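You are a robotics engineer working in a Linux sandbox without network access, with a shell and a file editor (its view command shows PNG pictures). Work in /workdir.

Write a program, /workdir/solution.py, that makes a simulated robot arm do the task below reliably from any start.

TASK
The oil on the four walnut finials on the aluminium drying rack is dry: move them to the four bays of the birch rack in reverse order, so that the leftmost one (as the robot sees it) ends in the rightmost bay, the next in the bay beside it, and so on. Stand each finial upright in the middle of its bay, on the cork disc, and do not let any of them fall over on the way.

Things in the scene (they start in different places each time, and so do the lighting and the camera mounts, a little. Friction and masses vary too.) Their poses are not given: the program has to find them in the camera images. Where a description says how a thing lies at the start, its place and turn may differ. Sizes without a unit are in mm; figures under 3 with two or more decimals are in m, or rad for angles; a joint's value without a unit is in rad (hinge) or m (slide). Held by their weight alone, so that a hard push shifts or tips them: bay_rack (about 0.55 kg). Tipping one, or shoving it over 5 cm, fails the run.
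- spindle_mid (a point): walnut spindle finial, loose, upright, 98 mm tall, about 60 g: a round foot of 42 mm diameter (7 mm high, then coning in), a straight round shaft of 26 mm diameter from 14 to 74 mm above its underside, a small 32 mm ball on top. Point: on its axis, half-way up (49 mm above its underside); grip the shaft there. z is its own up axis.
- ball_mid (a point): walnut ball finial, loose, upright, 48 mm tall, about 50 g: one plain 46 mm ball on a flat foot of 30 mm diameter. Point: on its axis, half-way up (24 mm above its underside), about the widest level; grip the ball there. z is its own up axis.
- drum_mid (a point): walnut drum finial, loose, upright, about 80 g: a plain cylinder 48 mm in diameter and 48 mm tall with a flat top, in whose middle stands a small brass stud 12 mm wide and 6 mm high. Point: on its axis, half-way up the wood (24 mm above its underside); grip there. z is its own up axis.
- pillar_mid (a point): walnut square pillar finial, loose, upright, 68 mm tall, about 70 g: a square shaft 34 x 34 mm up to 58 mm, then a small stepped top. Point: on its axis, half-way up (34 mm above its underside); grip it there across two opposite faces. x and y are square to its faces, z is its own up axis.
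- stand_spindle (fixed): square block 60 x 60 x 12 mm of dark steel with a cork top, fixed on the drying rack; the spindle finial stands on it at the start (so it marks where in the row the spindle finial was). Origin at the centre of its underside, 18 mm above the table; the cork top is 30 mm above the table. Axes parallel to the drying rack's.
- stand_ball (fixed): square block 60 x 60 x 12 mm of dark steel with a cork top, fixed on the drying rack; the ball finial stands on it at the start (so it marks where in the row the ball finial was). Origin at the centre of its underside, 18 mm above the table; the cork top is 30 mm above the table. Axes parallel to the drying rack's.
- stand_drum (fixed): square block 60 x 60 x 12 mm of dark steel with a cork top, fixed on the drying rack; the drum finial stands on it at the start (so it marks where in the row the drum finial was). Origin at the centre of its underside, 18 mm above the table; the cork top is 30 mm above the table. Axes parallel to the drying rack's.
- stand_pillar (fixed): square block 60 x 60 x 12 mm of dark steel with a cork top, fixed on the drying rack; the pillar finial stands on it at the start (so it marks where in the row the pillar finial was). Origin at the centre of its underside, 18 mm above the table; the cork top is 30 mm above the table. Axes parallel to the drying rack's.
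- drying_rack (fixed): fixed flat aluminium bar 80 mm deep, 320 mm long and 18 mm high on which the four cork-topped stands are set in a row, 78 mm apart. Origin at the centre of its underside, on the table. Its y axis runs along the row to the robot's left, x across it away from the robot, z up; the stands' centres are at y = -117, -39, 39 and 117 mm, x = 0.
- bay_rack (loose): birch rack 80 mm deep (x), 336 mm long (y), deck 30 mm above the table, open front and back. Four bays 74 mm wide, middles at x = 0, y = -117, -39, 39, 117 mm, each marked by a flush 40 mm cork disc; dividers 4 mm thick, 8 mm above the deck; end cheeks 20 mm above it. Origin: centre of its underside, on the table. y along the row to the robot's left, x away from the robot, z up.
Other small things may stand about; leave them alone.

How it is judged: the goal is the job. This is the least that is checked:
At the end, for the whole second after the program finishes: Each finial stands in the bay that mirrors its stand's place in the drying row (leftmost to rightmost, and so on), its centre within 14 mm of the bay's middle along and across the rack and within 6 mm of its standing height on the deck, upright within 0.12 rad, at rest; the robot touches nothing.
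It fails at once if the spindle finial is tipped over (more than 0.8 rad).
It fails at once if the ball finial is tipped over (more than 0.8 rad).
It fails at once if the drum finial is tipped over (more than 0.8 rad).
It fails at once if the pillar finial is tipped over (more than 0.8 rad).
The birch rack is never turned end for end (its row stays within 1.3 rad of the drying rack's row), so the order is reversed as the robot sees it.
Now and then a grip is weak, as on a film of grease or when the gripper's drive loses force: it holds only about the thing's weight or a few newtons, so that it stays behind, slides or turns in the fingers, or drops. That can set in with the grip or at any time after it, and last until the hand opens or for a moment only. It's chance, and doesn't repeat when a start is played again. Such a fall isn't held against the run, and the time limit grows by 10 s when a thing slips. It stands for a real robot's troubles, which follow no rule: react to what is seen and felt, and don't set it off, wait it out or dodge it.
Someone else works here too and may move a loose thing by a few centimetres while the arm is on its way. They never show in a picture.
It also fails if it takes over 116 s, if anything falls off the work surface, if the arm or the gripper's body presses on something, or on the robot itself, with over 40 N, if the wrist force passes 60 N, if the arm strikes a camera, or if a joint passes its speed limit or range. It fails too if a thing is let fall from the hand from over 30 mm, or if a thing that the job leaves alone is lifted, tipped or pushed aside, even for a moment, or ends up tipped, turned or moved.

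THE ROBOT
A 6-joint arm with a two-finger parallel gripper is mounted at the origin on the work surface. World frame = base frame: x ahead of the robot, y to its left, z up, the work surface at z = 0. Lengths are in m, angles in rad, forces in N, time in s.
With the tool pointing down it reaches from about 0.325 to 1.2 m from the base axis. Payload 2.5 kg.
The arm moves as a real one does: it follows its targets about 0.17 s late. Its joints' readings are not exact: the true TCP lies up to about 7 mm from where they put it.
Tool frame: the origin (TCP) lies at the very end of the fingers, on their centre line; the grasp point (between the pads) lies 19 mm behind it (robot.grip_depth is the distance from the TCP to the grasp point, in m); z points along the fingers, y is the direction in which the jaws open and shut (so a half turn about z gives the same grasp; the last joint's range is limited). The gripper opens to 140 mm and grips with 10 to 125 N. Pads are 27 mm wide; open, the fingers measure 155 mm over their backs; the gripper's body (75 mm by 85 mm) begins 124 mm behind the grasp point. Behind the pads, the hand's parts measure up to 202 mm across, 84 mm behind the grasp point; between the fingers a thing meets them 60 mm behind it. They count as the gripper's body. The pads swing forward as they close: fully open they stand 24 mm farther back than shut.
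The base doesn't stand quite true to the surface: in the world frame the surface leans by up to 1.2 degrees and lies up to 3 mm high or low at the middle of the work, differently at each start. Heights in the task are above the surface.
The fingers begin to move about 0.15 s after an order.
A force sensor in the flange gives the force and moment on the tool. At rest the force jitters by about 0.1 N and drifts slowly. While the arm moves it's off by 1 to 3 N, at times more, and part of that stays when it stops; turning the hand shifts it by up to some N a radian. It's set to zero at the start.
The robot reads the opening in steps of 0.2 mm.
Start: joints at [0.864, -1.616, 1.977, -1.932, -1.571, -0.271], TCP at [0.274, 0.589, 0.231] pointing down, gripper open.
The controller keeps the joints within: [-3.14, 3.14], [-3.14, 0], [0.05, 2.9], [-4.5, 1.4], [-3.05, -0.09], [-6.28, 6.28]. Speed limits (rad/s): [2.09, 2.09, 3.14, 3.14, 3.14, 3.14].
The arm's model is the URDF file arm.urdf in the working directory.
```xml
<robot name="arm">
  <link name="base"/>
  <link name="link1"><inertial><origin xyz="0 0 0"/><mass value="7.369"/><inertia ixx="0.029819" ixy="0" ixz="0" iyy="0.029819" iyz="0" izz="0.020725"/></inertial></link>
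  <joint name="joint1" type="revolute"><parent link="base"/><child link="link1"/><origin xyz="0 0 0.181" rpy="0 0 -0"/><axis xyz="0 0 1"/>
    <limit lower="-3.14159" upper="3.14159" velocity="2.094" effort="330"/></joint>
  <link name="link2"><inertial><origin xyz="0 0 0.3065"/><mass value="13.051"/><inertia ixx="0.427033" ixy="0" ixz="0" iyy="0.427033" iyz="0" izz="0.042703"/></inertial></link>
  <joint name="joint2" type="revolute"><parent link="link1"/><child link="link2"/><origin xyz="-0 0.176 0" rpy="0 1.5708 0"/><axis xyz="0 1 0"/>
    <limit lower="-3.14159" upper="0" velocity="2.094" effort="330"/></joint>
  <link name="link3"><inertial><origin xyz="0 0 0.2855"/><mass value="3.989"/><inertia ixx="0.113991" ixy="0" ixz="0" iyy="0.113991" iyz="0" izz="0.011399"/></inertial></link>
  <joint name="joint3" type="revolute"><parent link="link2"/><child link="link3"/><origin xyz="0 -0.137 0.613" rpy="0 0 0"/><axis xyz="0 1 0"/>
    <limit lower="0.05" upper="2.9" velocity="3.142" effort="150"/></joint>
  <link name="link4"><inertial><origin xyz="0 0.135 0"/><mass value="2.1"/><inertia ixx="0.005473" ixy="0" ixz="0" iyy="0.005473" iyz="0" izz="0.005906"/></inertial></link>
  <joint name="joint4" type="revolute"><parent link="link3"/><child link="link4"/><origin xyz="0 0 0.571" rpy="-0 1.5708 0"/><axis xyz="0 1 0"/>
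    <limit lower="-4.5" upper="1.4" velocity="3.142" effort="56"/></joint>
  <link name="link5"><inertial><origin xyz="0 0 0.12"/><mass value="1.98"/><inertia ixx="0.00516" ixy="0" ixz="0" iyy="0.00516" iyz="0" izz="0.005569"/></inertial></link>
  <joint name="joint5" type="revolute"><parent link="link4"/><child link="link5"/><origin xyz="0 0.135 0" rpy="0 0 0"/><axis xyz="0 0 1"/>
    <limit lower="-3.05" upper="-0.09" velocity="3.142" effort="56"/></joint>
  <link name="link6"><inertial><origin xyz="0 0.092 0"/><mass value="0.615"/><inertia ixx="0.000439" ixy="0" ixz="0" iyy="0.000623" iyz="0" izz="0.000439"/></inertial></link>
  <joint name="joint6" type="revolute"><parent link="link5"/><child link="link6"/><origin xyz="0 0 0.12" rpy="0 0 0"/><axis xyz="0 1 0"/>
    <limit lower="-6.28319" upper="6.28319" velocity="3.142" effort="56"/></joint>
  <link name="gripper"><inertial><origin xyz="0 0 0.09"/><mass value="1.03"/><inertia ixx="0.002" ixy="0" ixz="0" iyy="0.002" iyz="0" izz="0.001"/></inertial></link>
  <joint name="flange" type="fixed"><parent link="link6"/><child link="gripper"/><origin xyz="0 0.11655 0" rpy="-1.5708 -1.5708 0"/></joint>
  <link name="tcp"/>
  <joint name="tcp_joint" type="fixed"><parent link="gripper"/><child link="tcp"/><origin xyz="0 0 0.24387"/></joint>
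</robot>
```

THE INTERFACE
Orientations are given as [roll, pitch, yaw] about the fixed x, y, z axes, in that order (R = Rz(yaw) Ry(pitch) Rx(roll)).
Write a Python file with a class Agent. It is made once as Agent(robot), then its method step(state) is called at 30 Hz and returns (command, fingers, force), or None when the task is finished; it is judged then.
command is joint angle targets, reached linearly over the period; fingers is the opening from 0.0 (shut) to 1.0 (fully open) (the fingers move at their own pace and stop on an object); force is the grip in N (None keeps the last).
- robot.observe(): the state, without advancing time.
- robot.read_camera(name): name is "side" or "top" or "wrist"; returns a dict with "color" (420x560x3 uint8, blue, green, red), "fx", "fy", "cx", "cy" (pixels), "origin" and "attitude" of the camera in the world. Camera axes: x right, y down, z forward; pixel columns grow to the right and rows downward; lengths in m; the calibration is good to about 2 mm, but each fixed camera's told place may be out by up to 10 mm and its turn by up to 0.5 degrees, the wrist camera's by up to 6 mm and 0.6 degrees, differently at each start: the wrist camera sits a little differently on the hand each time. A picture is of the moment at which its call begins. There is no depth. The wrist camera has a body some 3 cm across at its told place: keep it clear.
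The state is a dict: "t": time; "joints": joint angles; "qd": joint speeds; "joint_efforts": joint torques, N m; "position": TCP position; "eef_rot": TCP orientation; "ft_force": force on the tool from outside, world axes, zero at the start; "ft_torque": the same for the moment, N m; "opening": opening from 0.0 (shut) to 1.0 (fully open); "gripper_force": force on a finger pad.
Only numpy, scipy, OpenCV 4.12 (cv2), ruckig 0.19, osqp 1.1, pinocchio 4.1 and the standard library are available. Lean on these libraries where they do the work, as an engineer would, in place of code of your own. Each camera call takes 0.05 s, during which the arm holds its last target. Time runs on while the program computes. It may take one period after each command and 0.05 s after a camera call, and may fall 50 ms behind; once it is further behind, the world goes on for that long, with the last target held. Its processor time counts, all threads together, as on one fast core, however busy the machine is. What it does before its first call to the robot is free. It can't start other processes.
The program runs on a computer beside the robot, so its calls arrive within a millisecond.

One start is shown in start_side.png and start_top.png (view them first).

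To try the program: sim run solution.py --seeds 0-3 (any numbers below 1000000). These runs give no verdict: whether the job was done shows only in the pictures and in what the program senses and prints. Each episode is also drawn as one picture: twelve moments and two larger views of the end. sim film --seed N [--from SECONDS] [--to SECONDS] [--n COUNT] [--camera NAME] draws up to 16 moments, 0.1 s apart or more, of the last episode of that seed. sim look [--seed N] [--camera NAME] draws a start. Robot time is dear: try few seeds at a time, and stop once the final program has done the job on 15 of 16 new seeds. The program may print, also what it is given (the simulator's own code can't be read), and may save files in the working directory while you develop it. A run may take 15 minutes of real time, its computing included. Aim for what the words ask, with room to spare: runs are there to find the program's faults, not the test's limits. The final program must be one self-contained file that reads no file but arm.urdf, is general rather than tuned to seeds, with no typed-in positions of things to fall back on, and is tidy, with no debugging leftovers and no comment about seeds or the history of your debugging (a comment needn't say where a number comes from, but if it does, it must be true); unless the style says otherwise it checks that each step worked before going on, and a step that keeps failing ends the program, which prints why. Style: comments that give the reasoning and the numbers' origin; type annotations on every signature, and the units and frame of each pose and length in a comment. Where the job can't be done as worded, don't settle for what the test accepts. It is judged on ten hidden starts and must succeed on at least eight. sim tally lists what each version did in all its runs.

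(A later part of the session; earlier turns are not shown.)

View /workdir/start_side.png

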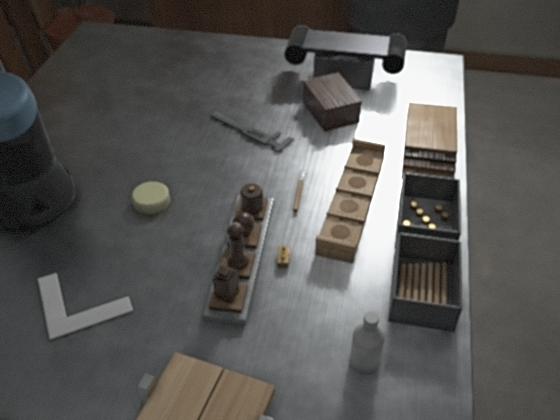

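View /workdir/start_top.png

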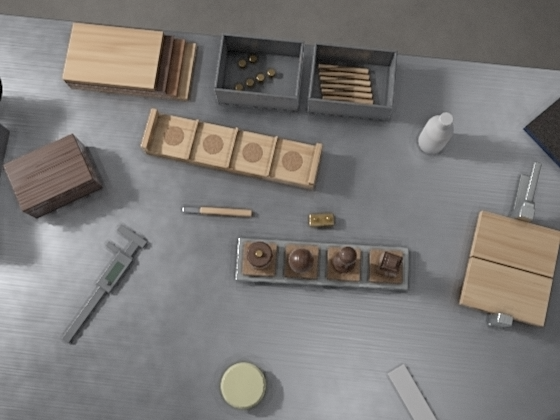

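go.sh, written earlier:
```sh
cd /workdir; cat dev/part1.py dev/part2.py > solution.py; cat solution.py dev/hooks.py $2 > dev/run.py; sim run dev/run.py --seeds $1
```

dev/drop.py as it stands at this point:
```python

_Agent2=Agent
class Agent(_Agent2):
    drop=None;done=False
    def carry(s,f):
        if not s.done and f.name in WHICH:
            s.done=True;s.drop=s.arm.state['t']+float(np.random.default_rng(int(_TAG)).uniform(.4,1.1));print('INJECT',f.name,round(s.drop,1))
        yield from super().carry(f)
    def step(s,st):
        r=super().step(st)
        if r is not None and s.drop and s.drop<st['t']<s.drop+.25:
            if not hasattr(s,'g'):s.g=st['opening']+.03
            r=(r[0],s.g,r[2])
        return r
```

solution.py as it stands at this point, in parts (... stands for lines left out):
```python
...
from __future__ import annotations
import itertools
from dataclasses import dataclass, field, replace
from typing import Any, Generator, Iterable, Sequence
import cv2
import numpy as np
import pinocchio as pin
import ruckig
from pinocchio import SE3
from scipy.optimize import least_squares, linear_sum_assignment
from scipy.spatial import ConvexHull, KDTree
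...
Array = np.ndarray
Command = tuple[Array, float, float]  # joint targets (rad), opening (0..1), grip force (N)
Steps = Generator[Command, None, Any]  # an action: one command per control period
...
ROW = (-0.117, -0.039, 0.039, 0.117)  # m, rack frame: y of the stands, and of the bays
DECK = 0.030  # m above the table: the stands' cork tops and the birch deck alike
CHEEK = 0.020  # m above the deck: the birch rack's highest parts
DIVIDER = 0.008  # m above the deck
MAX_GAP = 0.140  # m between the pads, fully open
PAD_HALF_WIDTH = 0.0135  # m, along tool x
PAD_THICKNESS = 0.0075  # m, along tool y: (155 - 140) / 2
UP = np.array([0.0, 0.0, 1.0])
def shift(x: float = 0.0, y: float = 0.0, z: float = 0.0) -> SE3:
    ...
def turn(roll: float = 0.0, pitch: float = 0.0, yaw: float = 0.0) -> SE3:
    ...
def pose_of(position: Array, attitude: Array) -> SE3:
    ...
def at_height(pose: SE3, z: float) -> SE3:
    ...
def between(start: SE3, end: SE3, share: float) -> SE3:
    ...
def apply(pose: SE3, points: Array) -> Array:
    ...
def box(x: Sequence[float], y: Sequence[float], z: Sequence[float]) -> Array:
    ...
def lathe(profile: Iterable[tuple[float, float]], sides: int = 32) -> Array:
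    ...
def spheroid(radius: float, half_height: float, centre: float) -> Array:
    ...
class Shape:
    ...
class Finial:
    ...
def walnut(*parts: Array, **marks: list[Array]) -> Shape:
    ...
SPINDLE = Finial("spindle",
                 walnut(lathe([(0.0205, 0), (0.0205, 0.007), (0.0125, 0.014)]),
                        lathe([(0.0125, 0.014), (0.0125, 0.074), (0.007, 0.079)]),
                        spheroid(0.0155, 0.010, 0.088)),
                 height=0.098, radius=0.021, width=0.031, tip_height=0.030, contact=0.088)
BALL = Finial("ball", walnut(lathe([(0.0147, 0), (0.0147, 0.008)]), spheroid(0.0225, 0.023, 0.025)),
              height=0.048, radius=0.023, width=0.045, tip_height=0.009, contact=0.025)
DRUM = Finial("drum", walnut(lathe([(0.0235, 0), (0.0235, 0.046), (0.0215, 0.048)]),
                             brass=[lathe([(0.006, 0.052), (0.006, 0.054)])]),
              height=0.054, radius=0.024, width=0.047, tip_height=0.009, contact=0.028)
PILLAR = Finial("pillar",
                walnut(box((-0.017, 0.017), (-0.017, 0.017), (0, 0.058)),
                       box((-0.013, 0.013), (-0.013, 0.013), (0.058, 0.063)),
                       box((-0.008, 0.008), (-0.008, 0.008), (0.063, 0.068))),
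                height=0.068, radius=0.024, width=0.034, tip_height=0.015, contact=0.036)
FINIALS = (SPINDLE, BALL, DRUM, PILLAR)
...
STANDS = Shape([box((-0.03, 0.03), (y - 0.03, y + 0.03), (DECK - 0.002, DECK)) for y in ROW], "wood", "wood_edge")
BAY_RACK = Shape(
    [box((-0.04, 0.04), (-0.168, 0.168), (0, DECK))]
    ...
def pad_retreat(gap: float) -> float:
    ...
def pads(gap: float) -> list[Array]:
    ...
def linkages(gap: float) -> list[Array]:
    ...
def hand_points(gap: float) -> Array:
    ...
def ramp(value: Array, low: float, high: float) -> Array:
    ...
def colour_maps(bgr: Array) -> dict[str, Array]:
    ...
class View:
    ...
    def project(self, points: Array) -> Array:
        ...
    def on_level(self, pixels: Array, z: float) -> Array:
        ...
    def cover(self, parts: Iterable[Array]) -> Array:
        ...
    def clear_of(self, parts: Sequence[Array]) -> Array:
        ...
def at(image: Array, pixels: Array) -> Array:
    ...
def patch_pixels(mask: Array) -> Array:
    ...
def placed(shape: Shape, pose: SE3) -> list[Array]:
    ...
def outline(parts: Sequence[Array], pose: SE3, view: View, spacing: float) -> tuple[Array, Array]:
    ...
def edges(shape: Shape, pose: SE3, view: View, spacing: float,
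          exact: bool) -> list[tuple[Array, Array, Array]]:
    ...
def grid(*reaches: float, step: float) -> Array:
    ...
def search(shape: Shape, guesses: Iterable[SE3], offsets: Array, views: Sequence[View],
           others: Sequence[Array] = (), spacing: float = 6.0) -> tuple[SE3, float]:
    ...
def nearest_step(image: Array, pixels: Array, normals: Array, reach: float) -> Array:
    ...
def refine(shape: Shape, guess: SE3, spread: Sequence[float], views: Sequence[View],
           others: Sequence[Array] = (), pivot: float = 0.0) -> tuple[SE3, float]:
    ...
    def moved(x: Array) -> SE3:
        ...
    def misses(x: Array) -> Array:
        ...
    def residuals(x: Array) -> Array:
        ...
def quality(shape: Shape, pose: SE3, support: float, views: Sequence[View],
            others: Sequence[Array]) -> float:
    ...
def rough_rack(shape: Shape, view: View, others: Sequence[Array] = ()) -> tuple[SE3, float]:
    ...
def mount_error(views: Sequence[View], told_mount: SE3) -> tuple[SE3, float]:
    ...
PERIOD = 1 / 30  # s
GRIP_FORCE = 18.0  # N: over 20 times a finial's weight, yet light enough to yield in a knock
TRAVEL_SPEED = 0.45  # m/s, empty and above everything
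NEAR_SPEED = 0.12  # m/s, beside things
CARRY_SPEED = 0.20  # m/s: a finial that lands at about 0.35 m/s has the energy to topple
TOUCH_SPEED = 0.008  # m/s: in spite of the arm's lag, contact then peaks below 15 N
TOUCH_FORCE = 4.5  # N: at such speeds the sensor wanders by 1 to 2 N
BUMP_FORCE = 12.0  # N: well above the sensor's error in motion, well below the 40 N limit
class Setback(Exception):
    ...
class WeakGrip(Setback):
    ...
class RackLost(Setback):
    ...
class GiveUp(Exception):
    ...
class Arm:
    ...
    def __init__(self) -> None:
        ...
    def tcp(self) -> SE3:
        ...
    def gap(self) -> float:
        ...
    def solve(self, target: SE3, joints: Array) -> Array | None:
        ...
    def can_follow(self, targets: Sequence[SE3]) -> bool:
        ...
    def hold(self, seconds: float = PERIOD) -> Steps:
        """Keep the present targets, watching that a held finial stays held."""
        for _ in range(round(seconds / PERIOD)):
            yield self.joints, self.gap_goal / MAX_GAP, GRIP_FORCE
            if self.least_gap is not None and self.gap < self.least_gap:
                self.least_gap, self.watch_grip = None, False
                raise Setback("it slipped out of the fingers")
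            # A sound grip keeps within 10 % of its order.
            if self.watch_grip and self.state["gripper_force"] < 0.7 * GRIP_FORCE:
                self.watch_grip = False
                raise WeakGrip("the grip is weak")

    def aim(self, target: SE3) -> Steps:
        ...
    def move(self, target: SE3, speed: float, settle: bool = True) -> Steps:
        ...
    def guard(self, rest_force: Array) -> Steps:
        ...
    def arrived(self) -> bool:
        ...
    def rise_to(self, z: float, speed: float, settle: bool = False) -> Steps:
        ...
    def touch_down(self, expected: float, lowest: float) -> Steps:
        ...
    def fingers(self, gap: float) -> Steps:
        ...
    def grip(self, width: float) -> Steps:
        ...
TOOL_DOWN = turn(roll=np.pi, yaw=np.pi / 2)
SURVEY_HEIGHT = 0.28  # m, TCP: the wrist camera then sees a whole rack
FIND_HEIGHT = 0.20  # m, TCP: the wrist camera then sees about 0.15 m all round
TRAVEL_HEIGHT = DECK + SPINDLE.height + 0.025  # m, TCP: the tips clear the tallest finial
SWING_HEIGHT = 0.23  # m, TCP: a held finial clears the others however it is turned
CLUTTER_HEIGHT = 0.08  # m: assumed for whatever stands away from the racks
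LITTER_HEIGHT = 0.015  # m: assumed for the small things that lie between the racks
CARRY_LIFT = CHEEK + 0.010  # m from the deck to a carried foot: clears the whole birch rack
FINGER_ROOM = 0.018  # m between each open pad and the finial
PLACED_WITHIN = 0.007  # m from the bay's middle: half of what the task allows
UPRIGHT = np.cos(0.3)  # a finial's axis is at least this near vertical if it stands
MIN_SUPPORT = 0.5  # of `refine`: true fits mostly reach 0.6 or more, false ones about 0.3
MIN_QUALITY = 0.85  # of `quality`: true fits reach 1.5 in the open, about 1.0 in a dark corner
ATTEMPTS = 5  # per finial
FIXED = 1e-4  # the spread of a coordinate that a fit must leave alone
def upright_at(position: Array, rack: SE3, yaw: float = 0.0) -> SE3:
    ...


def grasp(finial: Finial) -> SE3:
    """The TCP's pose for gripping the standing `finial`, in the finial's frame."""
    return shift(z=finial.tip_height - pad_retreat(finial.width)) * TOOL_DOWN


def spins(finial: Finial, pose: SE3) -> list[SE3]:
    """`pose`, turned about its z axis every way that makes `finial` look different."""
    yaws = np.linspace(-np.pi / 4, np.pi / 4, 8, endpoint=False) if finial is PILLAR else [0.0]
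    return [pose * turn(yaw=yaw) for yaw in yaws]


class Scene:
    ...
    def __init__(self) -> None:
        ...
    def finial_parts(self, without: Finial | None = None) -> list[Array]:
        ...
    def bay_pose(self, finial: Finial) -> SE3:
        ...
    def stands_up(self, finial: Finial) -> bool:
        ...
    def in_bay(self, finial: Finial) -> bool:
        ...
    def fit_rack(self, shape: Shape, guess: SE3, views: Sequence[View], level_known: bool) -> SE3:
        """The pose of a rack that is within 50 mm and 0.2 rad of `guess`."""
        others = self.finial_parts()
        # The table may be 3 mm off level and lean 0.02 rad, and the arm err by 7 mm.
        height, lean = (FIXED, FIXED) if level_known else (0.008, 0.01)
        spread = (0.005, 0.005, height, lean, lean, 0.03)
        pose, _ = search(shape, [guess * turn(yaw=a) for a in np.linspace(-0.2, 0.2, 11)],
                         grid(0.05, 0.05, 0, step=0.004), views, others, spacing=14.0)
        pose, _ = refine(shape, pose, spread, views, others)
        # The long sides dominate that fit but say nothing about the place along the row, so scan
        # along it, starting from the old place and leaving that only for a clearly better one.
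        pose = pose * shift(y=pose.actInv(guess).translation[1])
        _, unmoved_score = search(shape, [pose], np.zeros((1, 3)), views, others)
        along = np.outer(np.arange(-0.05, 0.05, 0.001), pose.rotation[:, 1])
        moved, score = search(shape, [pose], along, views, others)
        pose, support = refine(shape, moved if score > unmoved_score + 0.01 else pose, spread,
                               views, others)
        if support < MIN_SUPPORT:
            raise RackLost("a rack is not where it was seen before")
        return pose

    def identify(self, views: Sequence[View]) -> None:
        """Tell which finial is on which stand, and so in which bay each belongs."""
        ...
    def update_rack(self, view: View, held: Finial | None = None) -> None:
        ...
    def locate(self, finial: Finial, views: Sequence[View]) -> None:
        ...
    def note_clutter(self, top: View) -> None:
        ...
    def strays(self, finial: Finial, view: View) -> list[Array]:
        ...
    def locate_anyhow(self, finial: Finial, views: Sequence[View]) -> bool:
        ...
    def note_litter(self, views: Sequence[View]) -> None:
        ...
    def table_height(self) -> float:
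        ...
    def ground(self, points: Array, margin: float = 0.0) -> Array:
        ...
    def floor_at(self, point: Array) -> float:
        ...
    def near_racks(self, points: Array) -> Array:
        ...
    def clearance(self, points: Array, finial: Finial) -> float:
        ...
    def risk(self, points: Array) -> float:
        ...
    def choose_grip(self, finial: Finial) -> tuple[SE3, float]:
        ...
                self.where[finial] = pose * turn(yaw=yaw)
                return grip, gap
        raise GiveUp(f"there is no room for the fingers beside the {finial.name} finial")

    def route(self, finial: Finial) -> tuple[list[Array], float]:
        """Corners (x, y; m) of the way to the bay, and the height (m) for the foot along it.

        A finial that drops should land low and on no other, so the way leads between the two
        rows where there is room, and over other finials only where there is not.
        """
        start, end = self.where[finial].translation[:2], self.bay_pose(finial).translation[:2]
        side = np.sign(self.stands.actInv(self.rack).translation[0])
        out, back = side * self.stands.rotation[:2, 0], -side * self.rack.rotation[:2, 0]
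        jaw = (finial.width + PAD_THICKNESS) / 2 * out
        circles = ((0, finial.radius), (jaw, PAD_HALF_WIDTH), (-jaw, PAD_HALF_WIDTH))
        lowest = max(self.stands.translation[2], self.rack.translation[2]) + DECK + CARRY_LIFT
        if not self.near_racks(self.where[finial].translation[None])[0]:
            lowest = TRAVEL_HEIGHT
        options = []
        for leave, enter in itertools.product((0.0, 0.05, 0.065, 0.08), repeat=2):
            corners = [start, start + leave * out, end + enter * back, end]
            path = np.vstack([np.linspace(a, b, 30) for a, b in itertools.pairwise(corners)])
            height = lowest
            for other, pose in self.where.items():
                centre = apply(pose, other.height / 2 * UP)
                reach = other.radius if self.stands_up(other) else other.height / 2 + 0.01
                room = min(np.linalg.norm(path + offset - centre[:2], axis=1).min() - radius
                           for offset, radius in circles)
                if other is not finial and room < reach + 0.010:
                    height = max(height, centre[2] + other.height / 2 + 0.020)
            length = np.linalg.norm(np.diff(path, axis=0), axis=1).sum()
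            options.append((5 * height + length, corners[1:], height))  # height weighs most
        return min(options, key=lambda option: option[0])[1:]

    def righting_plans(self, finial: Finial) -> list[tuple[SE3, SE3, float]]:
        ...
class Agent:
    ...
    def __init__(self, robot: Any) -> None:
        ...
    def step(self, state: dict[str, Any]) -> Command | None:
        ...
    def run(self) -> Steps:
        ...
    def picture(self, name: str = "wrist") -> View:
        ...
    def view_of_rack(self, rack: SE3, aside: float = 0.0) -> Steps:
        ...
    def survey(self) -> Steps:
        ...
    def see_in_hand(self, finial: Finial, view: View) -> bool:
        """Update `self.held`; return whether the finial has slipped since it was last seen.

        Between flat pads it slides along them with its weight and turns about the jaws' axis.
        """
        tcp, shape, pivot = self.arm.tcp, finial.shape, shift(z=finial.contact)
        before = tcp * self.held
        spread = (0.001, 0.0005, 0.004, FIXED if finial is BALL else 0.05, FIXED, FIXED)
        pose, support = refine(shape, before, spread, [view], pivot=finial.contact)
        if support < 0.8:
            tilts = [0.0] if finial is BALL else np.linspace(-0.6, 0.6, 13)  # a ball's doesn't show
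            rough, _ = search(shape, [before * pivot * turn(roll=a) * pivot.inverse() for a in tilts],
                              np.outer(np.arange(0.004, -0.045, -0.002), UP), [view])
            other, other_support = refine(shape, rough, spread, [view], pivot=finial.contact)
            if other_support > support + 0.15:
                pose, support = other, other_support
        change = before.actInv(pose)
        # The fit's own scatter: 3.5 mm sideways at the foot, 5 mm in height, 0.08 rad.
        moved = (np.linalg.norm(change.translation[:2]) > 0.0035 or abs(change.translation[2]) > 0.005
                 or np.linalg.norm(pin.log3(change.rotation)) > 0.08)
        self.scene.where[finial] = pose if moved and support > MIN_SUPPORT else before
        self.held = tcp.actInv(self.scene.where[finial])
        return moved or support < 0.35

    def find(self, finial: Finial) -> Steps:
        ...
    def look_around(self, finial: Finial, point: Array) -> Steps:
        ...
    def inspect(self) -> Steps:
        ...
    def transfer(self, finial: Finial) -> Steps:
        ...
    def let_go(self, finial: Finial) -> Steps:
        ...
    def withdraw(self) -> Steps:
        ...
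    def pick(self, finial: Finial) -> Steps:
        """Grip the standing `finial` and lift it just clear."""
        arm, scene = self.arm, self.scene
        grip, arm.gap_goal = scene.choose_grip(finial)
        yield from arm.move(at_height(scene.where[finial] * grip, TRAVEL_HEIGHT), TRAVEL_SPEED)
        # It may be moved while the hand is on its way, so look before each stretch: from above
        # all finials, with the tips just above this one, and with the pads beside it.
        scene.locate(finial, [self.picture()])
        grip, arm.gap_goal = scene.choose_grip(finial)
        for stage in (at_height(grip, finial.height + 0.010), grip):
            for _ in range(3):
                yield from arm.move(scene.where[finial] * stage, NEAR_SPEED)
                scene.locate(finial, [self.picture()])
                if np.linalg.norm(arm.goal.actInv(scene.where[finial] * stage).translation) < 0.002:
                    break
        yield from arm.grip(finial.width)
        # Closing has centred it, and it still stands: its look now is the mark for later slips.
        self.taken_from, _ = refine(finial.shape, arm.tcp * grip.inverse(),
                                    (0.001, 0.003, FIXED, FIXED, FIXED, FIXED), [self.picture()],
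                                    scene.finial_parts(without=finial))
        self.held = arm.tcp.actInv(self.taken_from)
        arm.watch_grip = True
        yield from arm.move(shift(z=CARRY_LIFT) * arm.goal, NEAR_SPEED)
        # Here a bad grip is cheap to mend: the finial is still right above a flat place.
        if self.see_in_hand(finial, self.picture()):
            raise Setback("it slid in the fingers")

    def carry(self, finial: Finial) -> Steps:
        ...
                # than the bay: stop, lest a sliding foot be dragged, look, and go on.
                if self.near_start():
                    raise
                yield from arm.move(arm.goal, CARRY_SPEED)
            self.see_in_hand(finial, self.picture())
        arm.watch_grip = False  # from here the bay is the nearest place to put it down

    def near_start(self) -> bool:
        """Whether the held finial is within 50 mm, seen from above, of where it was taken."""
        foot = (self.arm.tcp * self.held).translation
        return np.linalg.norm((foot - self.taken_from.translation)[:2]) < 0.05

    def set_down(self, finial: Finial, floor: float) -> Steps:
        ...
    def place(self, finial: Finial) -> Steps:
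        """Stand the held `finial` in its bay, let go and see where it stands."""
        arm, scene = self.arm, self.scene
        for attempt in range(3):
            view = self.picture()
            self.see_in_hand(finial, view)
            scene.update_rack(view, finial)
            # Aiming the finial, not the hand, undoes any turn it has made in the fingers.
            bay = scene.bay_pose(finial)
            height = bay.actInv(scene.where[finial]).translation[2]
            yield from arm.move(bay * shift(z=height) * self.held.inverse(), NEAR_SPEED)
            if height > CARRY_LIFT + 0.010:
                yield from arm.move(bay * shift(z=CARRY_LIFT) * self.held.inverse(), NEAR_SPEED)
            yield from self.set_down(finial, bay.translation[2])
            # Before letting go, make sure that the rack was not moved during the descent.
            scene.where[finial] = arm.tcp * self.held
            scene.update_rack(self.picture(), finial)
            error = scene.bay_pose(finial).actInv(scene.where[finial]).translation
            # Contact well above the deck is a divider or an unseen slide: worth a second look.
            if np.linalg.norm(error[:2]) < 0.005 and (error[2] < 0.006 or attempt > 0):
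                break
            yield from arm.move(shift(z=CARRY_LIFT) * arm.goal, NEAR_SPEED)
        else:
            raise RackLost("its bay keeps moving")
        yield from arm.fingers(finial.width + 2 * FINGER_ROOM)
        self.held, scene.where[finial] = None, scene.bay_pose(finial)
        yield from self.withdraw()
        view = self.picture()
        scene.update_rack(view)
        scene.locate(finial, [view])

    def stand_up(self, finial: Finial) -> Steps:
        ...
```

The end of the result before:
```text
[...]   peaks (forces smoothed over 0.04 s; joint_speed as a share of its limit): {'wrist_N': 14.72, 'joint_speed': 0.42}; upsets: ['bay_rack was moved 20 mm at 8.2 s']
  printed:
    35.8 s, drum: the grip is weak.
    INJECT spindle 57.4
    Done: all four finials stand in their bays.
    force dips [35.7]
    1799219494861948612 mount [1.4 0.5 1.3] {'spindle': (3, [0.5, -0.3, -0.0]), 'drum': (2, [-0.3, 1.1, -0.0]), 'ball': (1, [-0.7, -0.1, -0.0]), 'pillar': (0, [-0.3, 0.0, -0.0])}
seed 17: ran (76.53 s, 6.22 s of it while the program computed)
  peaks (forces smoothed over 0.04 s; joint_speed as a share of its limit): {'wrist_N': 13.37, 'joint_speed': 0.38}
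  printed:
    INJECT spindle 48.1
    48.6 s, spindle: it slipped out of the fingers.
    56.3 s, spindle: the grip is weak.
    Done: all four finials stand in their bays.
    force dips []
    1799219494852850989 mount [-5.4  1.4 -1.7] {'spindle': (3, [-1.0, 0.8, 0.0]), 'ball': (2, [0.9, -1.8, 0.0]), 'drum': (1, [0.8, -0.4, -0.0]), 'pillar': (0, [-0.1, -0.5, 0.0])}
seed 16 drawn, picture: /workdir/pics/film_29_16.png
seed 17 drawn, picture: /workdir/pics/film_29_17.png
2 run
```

```bash
cd /workdir; f=$(grep -l "99.7 s, ball" data/r_*.txt); echo $f; grep -E "rack|touch" $f | sed -n 1,34p; t=${f: -14:10}; python3 dev/ov.py $t f $(grep -B1 -m1 "ball: a rack" $f | head -1 | sed 's/.*#\([0-9]*\).*/\1/' | awk '{print $1-1,$1,$1-9,$1-8}'); grep -A40 "slipped out" data/r_*4852850989.txt | grep -v "  q "
```

View /workdir/pics/m.png

```text
data/r_1799219257522167929.txt
  5.4 #4 fit_rack rack [445.6 -41.7   4.6][ 0.1 -0.  -6.4] sc 0.76 su 0.99
  5.4 #4 fit_rack rack [445.6 -41.6   4.7][ 0.1 -0.  -6.4] sc 0.87 su 0.99
  5.4 #4 fit_rack stands [567.   -7.    5.6][ 0.4 -0.  -2.9] sc 0.80 su 0.91
  5.4 #4 fit_rack stands [567.   -6.9   5.8][ 0.6 -0.1 -2.9] sc 0.87 su 0.91
 14.0 #13 fit_rack rack [397.5 -39.8   4.7][ 0.2 -0.  -9.4] sc 0.43 su 0.88
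 14.0 #13 fit_rack rack [397.5 -39.8   4.7][ 0.2 -0.  -9.4] sc 0.53 su 0.88
 17.6 touch at -22.0 over expected; 22.7 over lowest
 17.6 #14 fit_rack rack [351.5 -33.4   4.7][  0.2  -0.  -14.5] sc 0.44 su 0.79
 17.6 #14 fit_rack rack [351.6 -33.4   4.7][  0.2  -0.  -14.5] sc 0.52 su 0.80
 18.5 #15 fit_rack rack [351.7 -33.4   4.7][  0.2  -0.  -14.5] sc 0.54 su 0.87
 18.5 #15 fit_rack rack [351.7 -33.4   4.7][  0.2  -0.  -14.5] sc 0.55 su 0.87
 20.9 touch at 8.3 over expected; 52.9 over lowest
 20.9 #16 fit_rack rack [352.  -32.7   4.7][  0.2  -0.  -14.8] sc 0.52 su 0.79
 20.9 #16 fit_rack rack [352.  -32.7   4.7][  0.2  -0.  -14.8] sc 0.53 su 0.80
 22.4 #17 fit_rack rack [352.4 -32.7   4.7][  0.2  -0.  -14.8] sc 0.58 su 0.89
 22.4 #17 fit_rack rack [352.4 -32.7   4.7][  0.2  -0.  -14.8] sc 0.58 su 0.88
 29.2 #24 fit_rack rack [353.1 -33.3   4.7][  0.2  -0.  -14.9] sc 0.40 su 0.63
 29.2 #24 fit_rack rack [353.1 -33.3   4.7][  0.2  -0.  -14.9] sc 0.42 su 0.63
 32.0 touch at 2.9 over expected; 8.9 over lowest
 32.0 #25 fit_rack rack [352.9 -33.6   4.7][  0.2  -0.  -14.8] sc 0.39 su 0.62
 32.0 #25 fit_rack rack [353.4 -31.5   4.7][  0.2  -0.  -15. ] sc 0.40 su 0.67
 33.7 #26 fit_rack rack [341.4 -79.1   4.7][  0.2  -0.  -14.8] sc 0.50 su 0.58
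 33.7 #26 fit_rack rack [353.5 -33.    4.8][  0.2  -0.  -14.8] sc 0.50 su 0.70
 40.3 #33 fit_rack rack [341.6 -81.3   4.8][  0.2  -0.  -14.8] sc 0.33 su 0.37
 40.3 #33 fit_rack rack [341.5 -81.4   4.8][  0.2  -0.  -14.8] sc 0.33 su 0.36
>>> 40.3 s, ball: a rack is not where it was seen before.
 47.9 touch at 0.0 over expected; 6.0 over lowest
 53.5 #36 fit_rack rack [342.8 -80.1   4.8][  0.2  -0.  -14.8] sc 0.43 su 0.51
 53.5 #36 fit_rack rack [355.4 -32.2   5. ][  0.2  -0.  -14.8] sc 0.46 su 0.57
 60.0 #43 fit_rack rack [341.9 -80.5   5. ][  0.2  -0.  -14.8] sc 0.32 su 0.35
 60.0 #43 fit_rack rack [341.8 -80.6   5. ][  0.2  -0.  -14.9] sc 0.33 su 0.35
>>> 60.0 s, ball: a rack is not where it was seen before.
 67.6 touch at 0.0 over expected; 6.0 over lowest
 73.4 #46 fit_rack rack [343.7 -76.8   5. ][  0.2  -0.  -14.8] sc 0.46 su 0.51
>>> 48.6 s, spindle: it slipped out of the fingers.
 52.4 #39 locate_anyhow spindle [626.7  21.3  12.1][ 0.5 -1.  -2.1] sc 1.00 su 1.00
 52.4 #39 locate_anyhow spindle [635.7   7.4  21.1][  22.6    2.8 -151.2] sc 0.38 su 0.47
 52.4 #39 locate_anyhow spindle [606.8  -0.6 -12.5][ 42.4   1.7 149.7] sc 0.28 su 0.34
 52.4 #39 locate_anyhow spindle [574.1  12.7  36.2][65.1  0.2 90.2] sc 0.16 su 0.22
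 52.4 #39 locate_anyhow spindle [595.7  60.8  58.4][91.2 -0.7 32. ] sc 0.17 su 0.17
 52.4 #39 locate_anyhow spindle [668.7  40.7  73.5][108.   -0.4 -59.5] sc 0.17 su 0.17
 52.4 #39 locate spindle [626.1  21.5  11.6][ 0.8 -0.3 -2.1] sc 0.54 su 1.00
 52.4 #39 locate spindle [626.1  21.5  11.6][ 0.8 -0.3 -2.1] sc 0.54 su 1.00
 53.6 #40 locate spindle [625.4  21.5  11.6][ 0.8 -0.3 -2.1] sc 0.54 su 0.94
 53.6 #40 locate spindle [625.4  21.5  11.6][ 0.8 -0.3 -2.1] sc 0.54 su 0.94
 54.4 #41 locate spindle [625.   21.3  11.6][ 0.8 -0.3 -2.1] sc 0.52 su 0.92
 54.4 #41 locate spindle [625.   21.3  11.6][ 0.8 -0.3 -2.1] sc 0.52 su 0.92
 55.6 #42 locate spindle [623.9  21.3  11.6][ 0.8 -0.3 -2.1] sc 0.50 su 0.75
 55.6 #42 locate spindle [623.9  21.3  11.6][ 0.8 -0.3 -2.1] sc 0.50 su 0.75
 56.1 #43 pick spindle slip[ 0.3 -0.2 -0. ][-0.  0.  0.] gap 30.0 F 18 sc 0.44 su 0.98
>>> 56.3 s, spindle: the grip is weak.
 57.5 touch at -6.1 over expected; -0.1 over lowest
 61.6 #45 locate_anyhow spindle [628.9  19.5  12.7][ 0.5 -1.  -2.1] sc 1.00 su 1.00
 61.6 #45 locate_anyhow spindle [640.7   2.7   5. ][  23.     2.4 -151.3] sc 0.41 su 0.43
 61.6 #45 locate_anyhow spindle [609.3  -0.4  -9.6][ 42.    1.3 149.3] sc 0.22 su 0.30
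 61.6 #45 locate_anyhow spindle [671.1   0.5  50.2][  69.1    1.5 -105.3] sc 0.16 su 0.14
 61.6 #45 locate_anyhow spindle [660.3  57.6  27.8][ 92.    0.4 -47.2] sc 0.16 su 0.20
 61.6 #45 locate_anyhow spindle [588.  -12.8  43.6][108.9  -0.9 134.6] sc 0.17 su 0.16
 61.6 #45 locate spindle [628.2  19.6  11.6][ 0.8 -0.3 -2.1] sc 0.54 su 0.99
 61.6 #45 locate spindle [628.2  19.6  11.6][ 0.8 -0.3 -2.1] sc 0.54 su 0.99
 62.8 #46 locate spindle [627.5  19.6  11.6][ 0.8 -0.3 -2.1] sc 0.58 su 0.98
 62.8 #46 locate spindle [627.5  19.6  11.6][ 0.8 -0.3 -2.1] sc 0.58 su 0.98
 63.6 #47 locate spindle [627.1  19.4  11.6][ 0.8 -0.3 -2.1] sc 0.57 su 0.92
```

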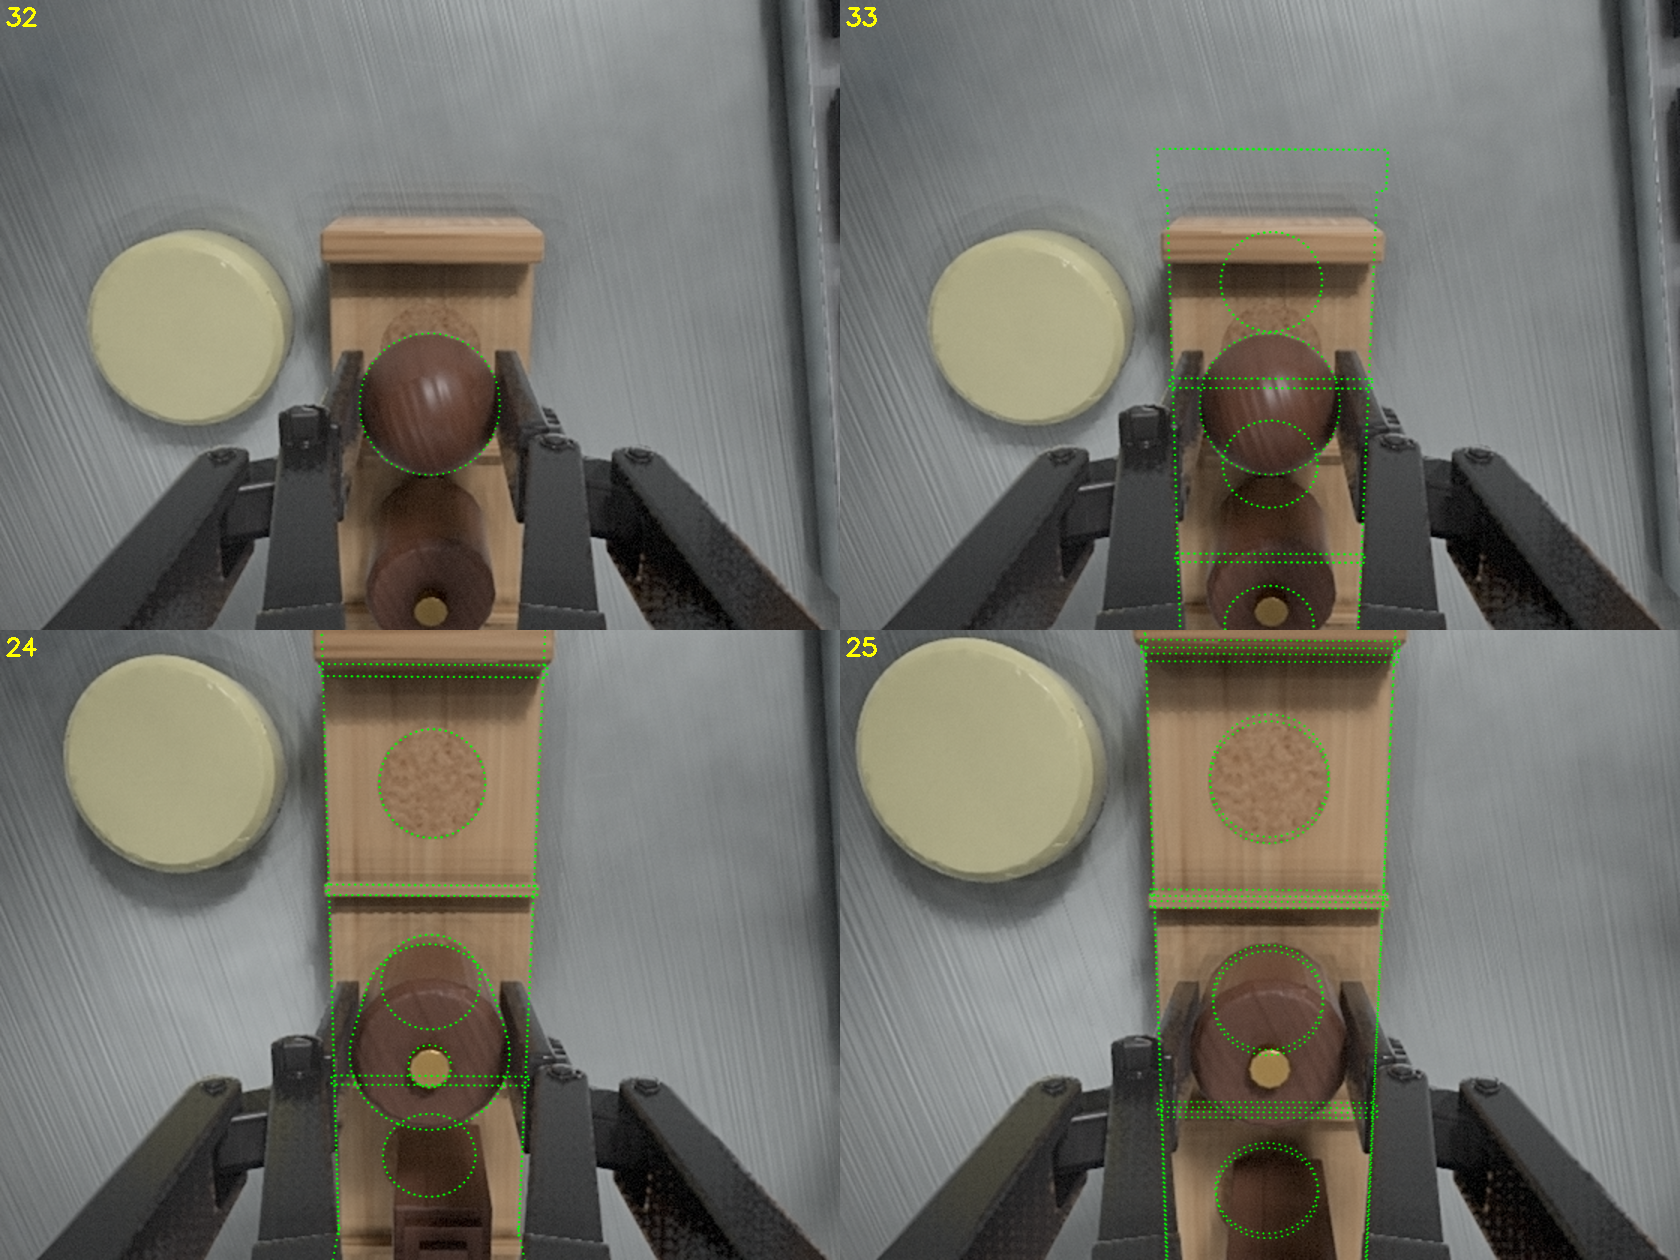

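```bash
cd /workdir; f=data/r_1799219257522167929.txt; sed -n '/INJECT/,/^ 22/p' $f; python3 dev/ov.py 7522167929 f 10 11 12 13 14 15; sim film --seed 13 --from 11 --to 18.5 --n 16 --camera side
```

View /workdir/pics/m.png

```text
>>> INJECT pillar 11.5
 10.6 route [[521.0, 114.0], [433.0, -158.0], [433.0, -158.0]] 66
 11.5 #10 see_in_hand pillar slip[ 0.6 -1.9 -1.4][-1.7  0.   0. ] gap 33.5 F 18 sc 0.54 su 0.95
 11.8 #11 see_in_hand pillar slip[ 0.2 -0.3 -0.4][ 0.8 -0.   0. ] gap 37.7 F 0 sc 0.54 su 0.19
 11.8 #11 see_in_hand pillar slip[ -0.4 -15.  -16.4][-22.2   0.    0. ] gap 37.7 F 0 sc 0.39 su 0.12
 14.0 #12 see_in_hand pillar slip[ 0.2 -1.3  0.1][-0.7  0.   0. ] gap 28.6 F 19 sc 0.39 su 0.05
 14.0 #12 see_in_hand pillar slip[  0.3  -2.2 -38.6][-2.  0.  0.] gap 28.6 F 19 sc 0.44 su 0.72
 14.0 #13 see_in_hand pillar slip[  0.2  -2.  -38.4][-1.7  0.  -0. ] gap 28.6 F 19 sc 0.44 su 0.70
 14.0 #13 see_in_hand pillar slip[  0.3  -2.1 -38.1][-1.8 -0.  -0. ] gap 28.6 F 19 sc 0.43 su 0.75
 14.0 #13 fit_rack rack [397.5 -39.8   4.7][ 0.2 -0.  -9.4] sc 0.43 su 0.88
 14.0 #13 fit_rack rack [397.5 -39.8   4.7][ 0.2 -0.  -9.4] sc 0.53 su 0.88
 17.6 touch at -22.0 over expected; 22.7 over lowest
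 17.6 #14 fit_rack rack [351.5 -33.4   4.7][  0.2  -0.  -14.5] sc 0.44 su 0.79
 17.6 #14 fit_rack rack [351.6 -33.4   4.7][  0.2  -0.  -14.5] sc 0.52 su 0.80
 18.5 #15 see_in_hand pillar slip[  0.5  -2.1 -38.7][-1.9 -0.  -0. ] gap 28.6 F 18 sc 0.52 su 0.70
 18.5 #15 see_in_hand pillar slip[  0.5  -2.1 -38.7][-1.9 -0.  -0. ] gap 28.6 F 18 sc 0.45 su 0.70
 18.5 #15 fit_rack rack [351.7 -33.4   4.7][  0.2  -0.  -14.5] sc 0.54 su 0.87
 18.5 #15 fit_rack rack [351.7 -33.4   4.7][  0.2  -0.  -14.5] sc 0.55 su 0.87
 20.9 touch at 8.3 over expected; 52.9 over lowest
 20.9 #16 fit_rack rack [352.  -32.7   4.7][  0.2  -0.  -14.8] sc 0.52 su 0.79
 20.9 #16 fit_rack rack [352.  -32.7   4.7][  0.2  -0.  -14.8] sc 0.53 su 0.80
 22.4 #17 fit_rack rack [352.4 -32.7   4.7][  0.2  -0.  -14.8] sc 0.58 su 0.89
picture: /workdir/pics/part_0_13.png
```

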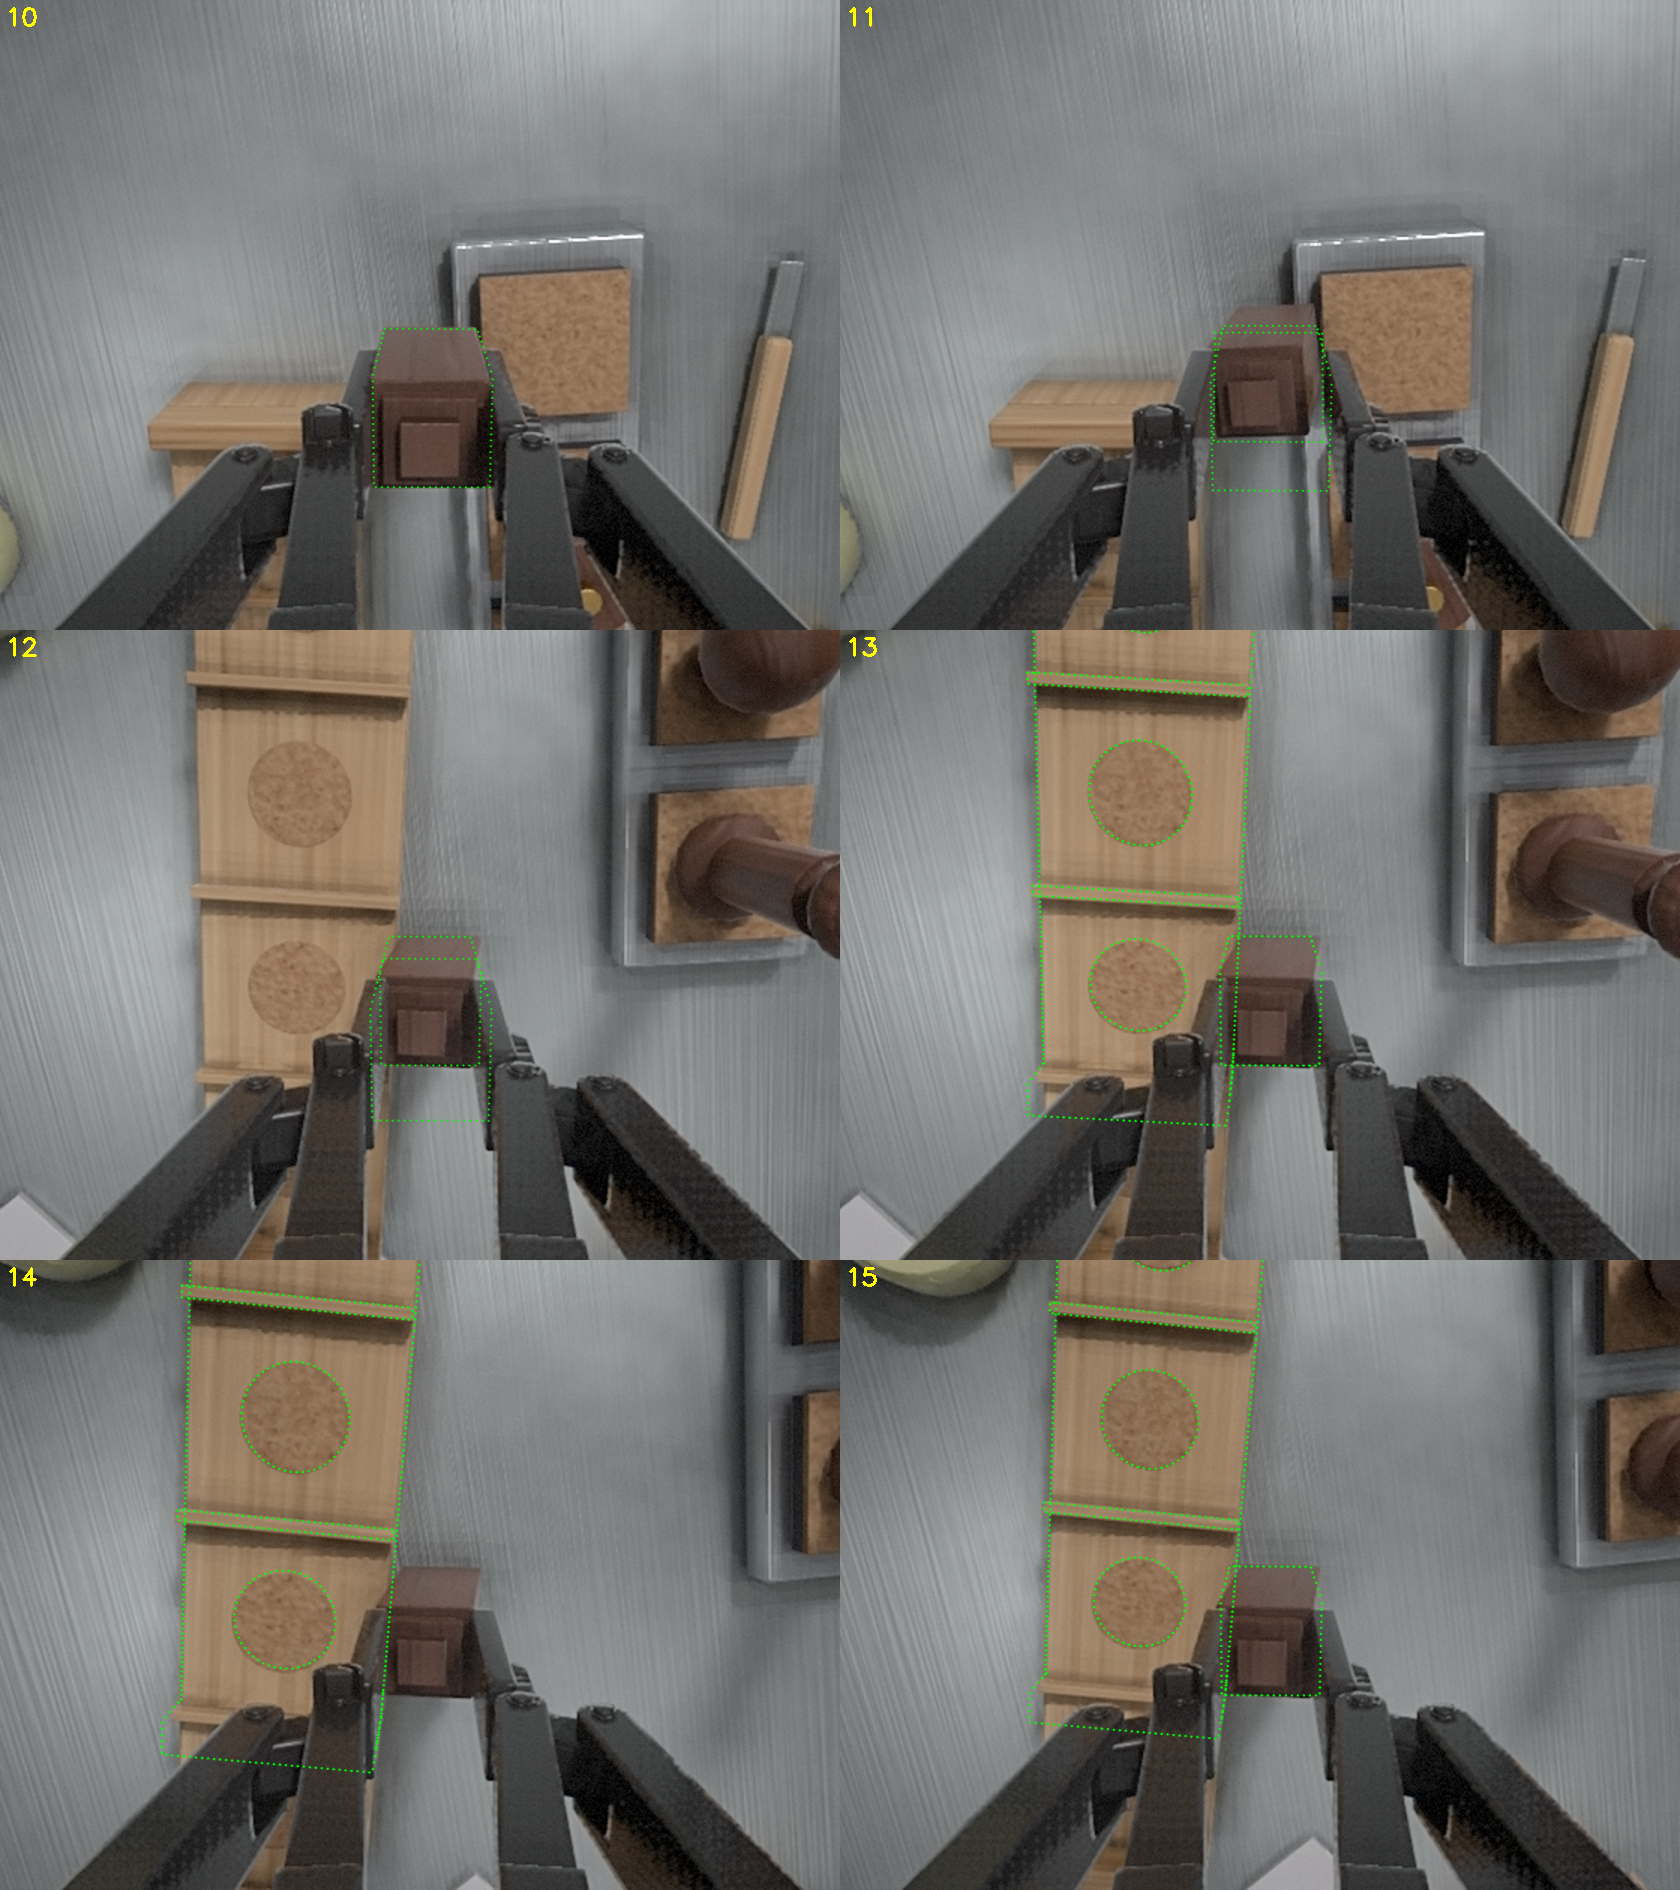

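```bash
cd /workdir; python3 - <<'E'
s=open('dev/part2.py').read()
def rep(a,b):
    global s
    assert a in s,a
    s=s.replace(a,b)
rep('''            # A sound grip keeps within 10 % of its order.
            if self.watch_grip and self.state["gripper_force"] < 0.7 * GRIP_FORCE:''','''            # A sound grip keeps within about 10 % of its order.
            if self.watch_grip and self.state["gripper_force"] < 0.75 * GRIP_FORCE:''')
rep('''        along = np.outer(np.arange(-0.05, 0.05, 0.001), pose.rotation[:, 1])
''','''        reach = 0.09 if sees_whole_rack(views[0]) else 0.05
        along = np.outer(np.arange(-reach, reach, 0.001), pose.rotation[:, 1])
''')
rep('''            raise RackLost("a rack is not where it was seen before")
''','''            raise RackLost("a rack is not where it was seen before")
        # Close up, 28 mm one way looks just like 50 mm the other: the bays repeat every 78 mm.
        if not sees_whole_rack(views[0]) and abs(guess.actInv(pose).translation[1]) > 0.028:
            raise RackLost("the rack has moved too far to tell its bays apart")
''')
rep('''def spins(''','''def sees_whole_rack(view: View) -> bool:
    """Whether the wrist `view` was taken from SURVEY_HEIGHT, where the camera is 0.5 m up."""
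    return view.pose.translation[2] > 0.47


def spins(''')
rep('''            length = np.linalg.norm(np.diff(path, axis=0), axis=1).sum()
            options.append((5 * height + length, corners[1:], height))  # height weighs most
''','''            steps = np.linalg.norm(np.diff(path, axis=0), axis=1)
            over_rack = self.ground(np.c_[path[1:], np.zeros(len(steps))], 0.01) > lowest_deck
            cost = 8 * height + 2 * steps[over_rack].sum() + steps.sum()
            options.append((cost, corners[1:], height))
'''.replace("lowest_deck","self.table_height() + DECK / 2").replace("            over_rack = self.ground(np.c_[path[1:], np.zeros(len(steps))], 0.01) > self.table_height() + DECK / 2\n","            ground = self.ground(np.c_[path[1:], np.zeros(len(steps))], margin=0.005)\n            over_rack = ground > self.table_height() + DECK / 2\n"))
rep('''        A finial that drops should land low and on no other, so the way leads between the two
        rows where there is room, and over other finials only where there is not.''','''        A finial that drops should land low and on the flat table, and one that slides should
        catch on nothing. So the way leads between the two racks where there is room, and over
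        other finials only where there is not.''')
rep('''        """Update `self.held`; return whether the finial has slipped since it was last seen.
''','''        """Update `self.held`; return whether the finial could be made out.
''')
rep("        return moved or support < 0.35\n","        return support > (MIN_SUPPORT if moved else 0.35)\n")
rep('''        if self.see_in_hand(finial, self.picture()):
            raise Setback("it slid in the fingers")
''','''        gripped = self.held
        if not self.see_in_hand(finial, self.picture()) or not self.held.isApprox(gripped, 1e-6):
            raise Setback("it slid in the fingers")
''')
a=s.index("    def carry");b=s.index("    def near_start")
s=s[:a]+'''    def keep_up(self, finial: Finial, height: float) -> Steps:
        """Look at the held `finial` and raise the hand until its foot is at `height` (m) again.

        Returns the last picture. A foot left hanging low would shove the light birch rack
        along with too little force to be felt.
        """
        view = self.picture()
        if self.see_in_hand(finial, view):
            lack = height - self.scene.where[finial].translation[2]
        else:  # at worst it hangs from the very tips
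            lack = height + finial.height - self.arm.goal.translation[2]
        if lack > 0.004:
            yield from self.arm.move(shift(z=lack) * self.arm.goal, NEAR_SPEED)
            view = self.picture()
            self.see_in_hand(finial, view)
        return view

    def carry(self, finial: Finial) -> Steps:
        """Take the held `finial` to above its bay, making up for any slip seen on the way."""
        arm, scene = self.arm, self.scene
        corners, height = scene.route(finial)
        while corners:
            if np.linalg.norm(corners[0] - scene.where[finial].translation[:2]) < 0.01:
                corners.pop(0)
                continue
            try:
                yield from self.keep_up(finial, height)
                level = max(height, scene.where[finial].translation[2])
                target = upright_at(np.r_[corners[0], level], scene.rack)
                yield from arm.move(target * self.held.inverse(), CARRY_SPEED)
                scene.where[finial] = target
            except WeakGrip:
                # Near its start it is put back at once. Further on there is no flat place nearer
                # than the bay: stop, lest a sliding foot be dragged, then look and go on.
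                if self.near_start():
                    raise
                yield from arm.move(arm.goal, CARRY_SPEED)
        arm.watch_grip = False  # from here the bay is the nearest place to put it down

'''+s[b:]
rep('''            view = self.picture()
            self.see_in_hand(finial, view)
            scene.update_rack(view, finial)''','''            view = yield from self.keep_up(finial, scene.bay_pose(finial).translation[2] + CARRY_LIFT)
            scene.update_rack(view, finial)''')
rep('''            if height > CARRY_LIFT + 0.010:
                yield from arm.move(bay * shift(z=CARRY_LIFT) * self.held.inverse(), NEAR_SPEED)''','''            if height > CARRY_LIFT + 0.010:
                yield from arm.move(bay * shift(z=CARRY_LIFT) * self.held.inverse(), NEAR_SPEED / 2)''')
rep("            yield from arm.move(shift(z=CARRY_LIFT) * arm.goal, NEAR_SPEED)\n        else:","        else:")
open('dev/part2.py','w').write(s)
E
sed -i 's/uniform(.4,1.1)/uniform(1.2,2.4)/; s/s.drop+.25/s.drop+.35/; s/+.03$/+.07/' dev/drop.py
(echo "WHICH=('drum',)"; cat dev/drop.py) > dev/d.py; bash dev/go.sh 18-19 dev/d.py; (echo "WHICH=('pillar',)"; cat dev/drop.py) > dev/d.py; bash dev/go.sh 20-21 dev/d.py
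```

```text
seed 18: ran (75.91 s, 4.56 s of it while the program computed)
  peaks (forces smoothed over 0.04 s; joint_speed as a share of its limit): {'wrist_N': 14.07, 'joint_speed': 0.53}; upsets: ['bay_rack was moved 35 mm at 12.7 s']
  printed:
    INJECT drum 12.9
    13.5 s, drum: it slipped out of the fingers.
    Done: all four finials stand in their bays.
    force dips []
    1799219794997868559 mount [ 1.6 -1.1  1.9] {'ball': (3, [-0.2, -1.5, -0.0]), 'spindle': (2, [-1.6, -0.9, -0.0]), 'pillar': (1, [-1.1, -0.1, -0.0]), 'drum': (0, [-0.8, -1.2, -0.0])}
seed 19: ran (71.84 s, 5.34 s of it while the program computed)
  peaks (forces smoothed over 0.04 s; joint_speed as a share of its limit): {'wrist_N': 17.44, 'joint_speed': 0.52}
  printed:
    INJECT drum 14.0
    14.7 s, drum: it slipped out of the fingers.
    Done: all four finials stand in their bays.
    force dips []
    1799219795001677911 mount [-0.9  2.9 -1.8] {'pillar': (3, [-0.7, -0.6, -0.0]), 'ball': (2, [0.1, -1.1, 0.0]), 'spindle': (1, [-0.5, -0.8, 0.0]), 'drum': (0, [-0.0, -2.4, -0.0])}
seed 18 drawn, picture: /workdir/pics/film_31_18.png
seed 19 drawn, picture: /workdir/pics/film_31_19.png
2 run
seed 20: ran (21.04 s, 3.51 s of it while the program computed)
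  peaks (forces smoothed over 0.04 s; joint_speed as a share of its limit): {'wrist_N': 3.27, 'joint_speed': 0.51}; upsets: ['bay_rack was moved 26 mm at 8.6 s']
  printed:
    INJECT pillar 14.7
    15.3 s, pillar: it slipped out of the fingers.
    Stopped: the pillar finial lies where the hand cannot stand it up.
    force dips [13.4]
    1799219961448348229 mount [-1.6 -0.5  1.2] {'drum': (3, [119.7, -306.0, 1.4]), 'spindle': (2, [126.1, -152.2, 1.7]), 'ball': (1, [134.8, 3.3, 2.1]), 'pillar': (0, [49.6, 54.7, -14.6])}
seed 21: ran (20.18 s, 2.77 s of it while the program computed)
  peaks (forces smoothed over 0.04 s; joint_speed as a share of its limit): {'wrist_N': 2.71, 'joint_speed': 0.38}
  printed:
    INJECT pillar 13.8
    14.4 s, pillar: it slipped out of the fingers.
    Stopped: the pillar finial lies where the hand cannot stand it up.
    force dips []
    1799219961440671046 mount [-3.8 -1.  -0.2] {'spindle': (3, [-125.1, -299.7, 3.0]), 'drum': (2, [-124.4, -145.7, 2.9]), 'ball': (1, [-126.3, 14.1, 2.8]), 'pillar': (0, [-64.7, 94.3, -6.0])}
seed 20 drawn, picture: /workdir/pics/film_33_20.png
seed 21 drawn, picture: /workdir/pics/film_33_21.png
2 run
```

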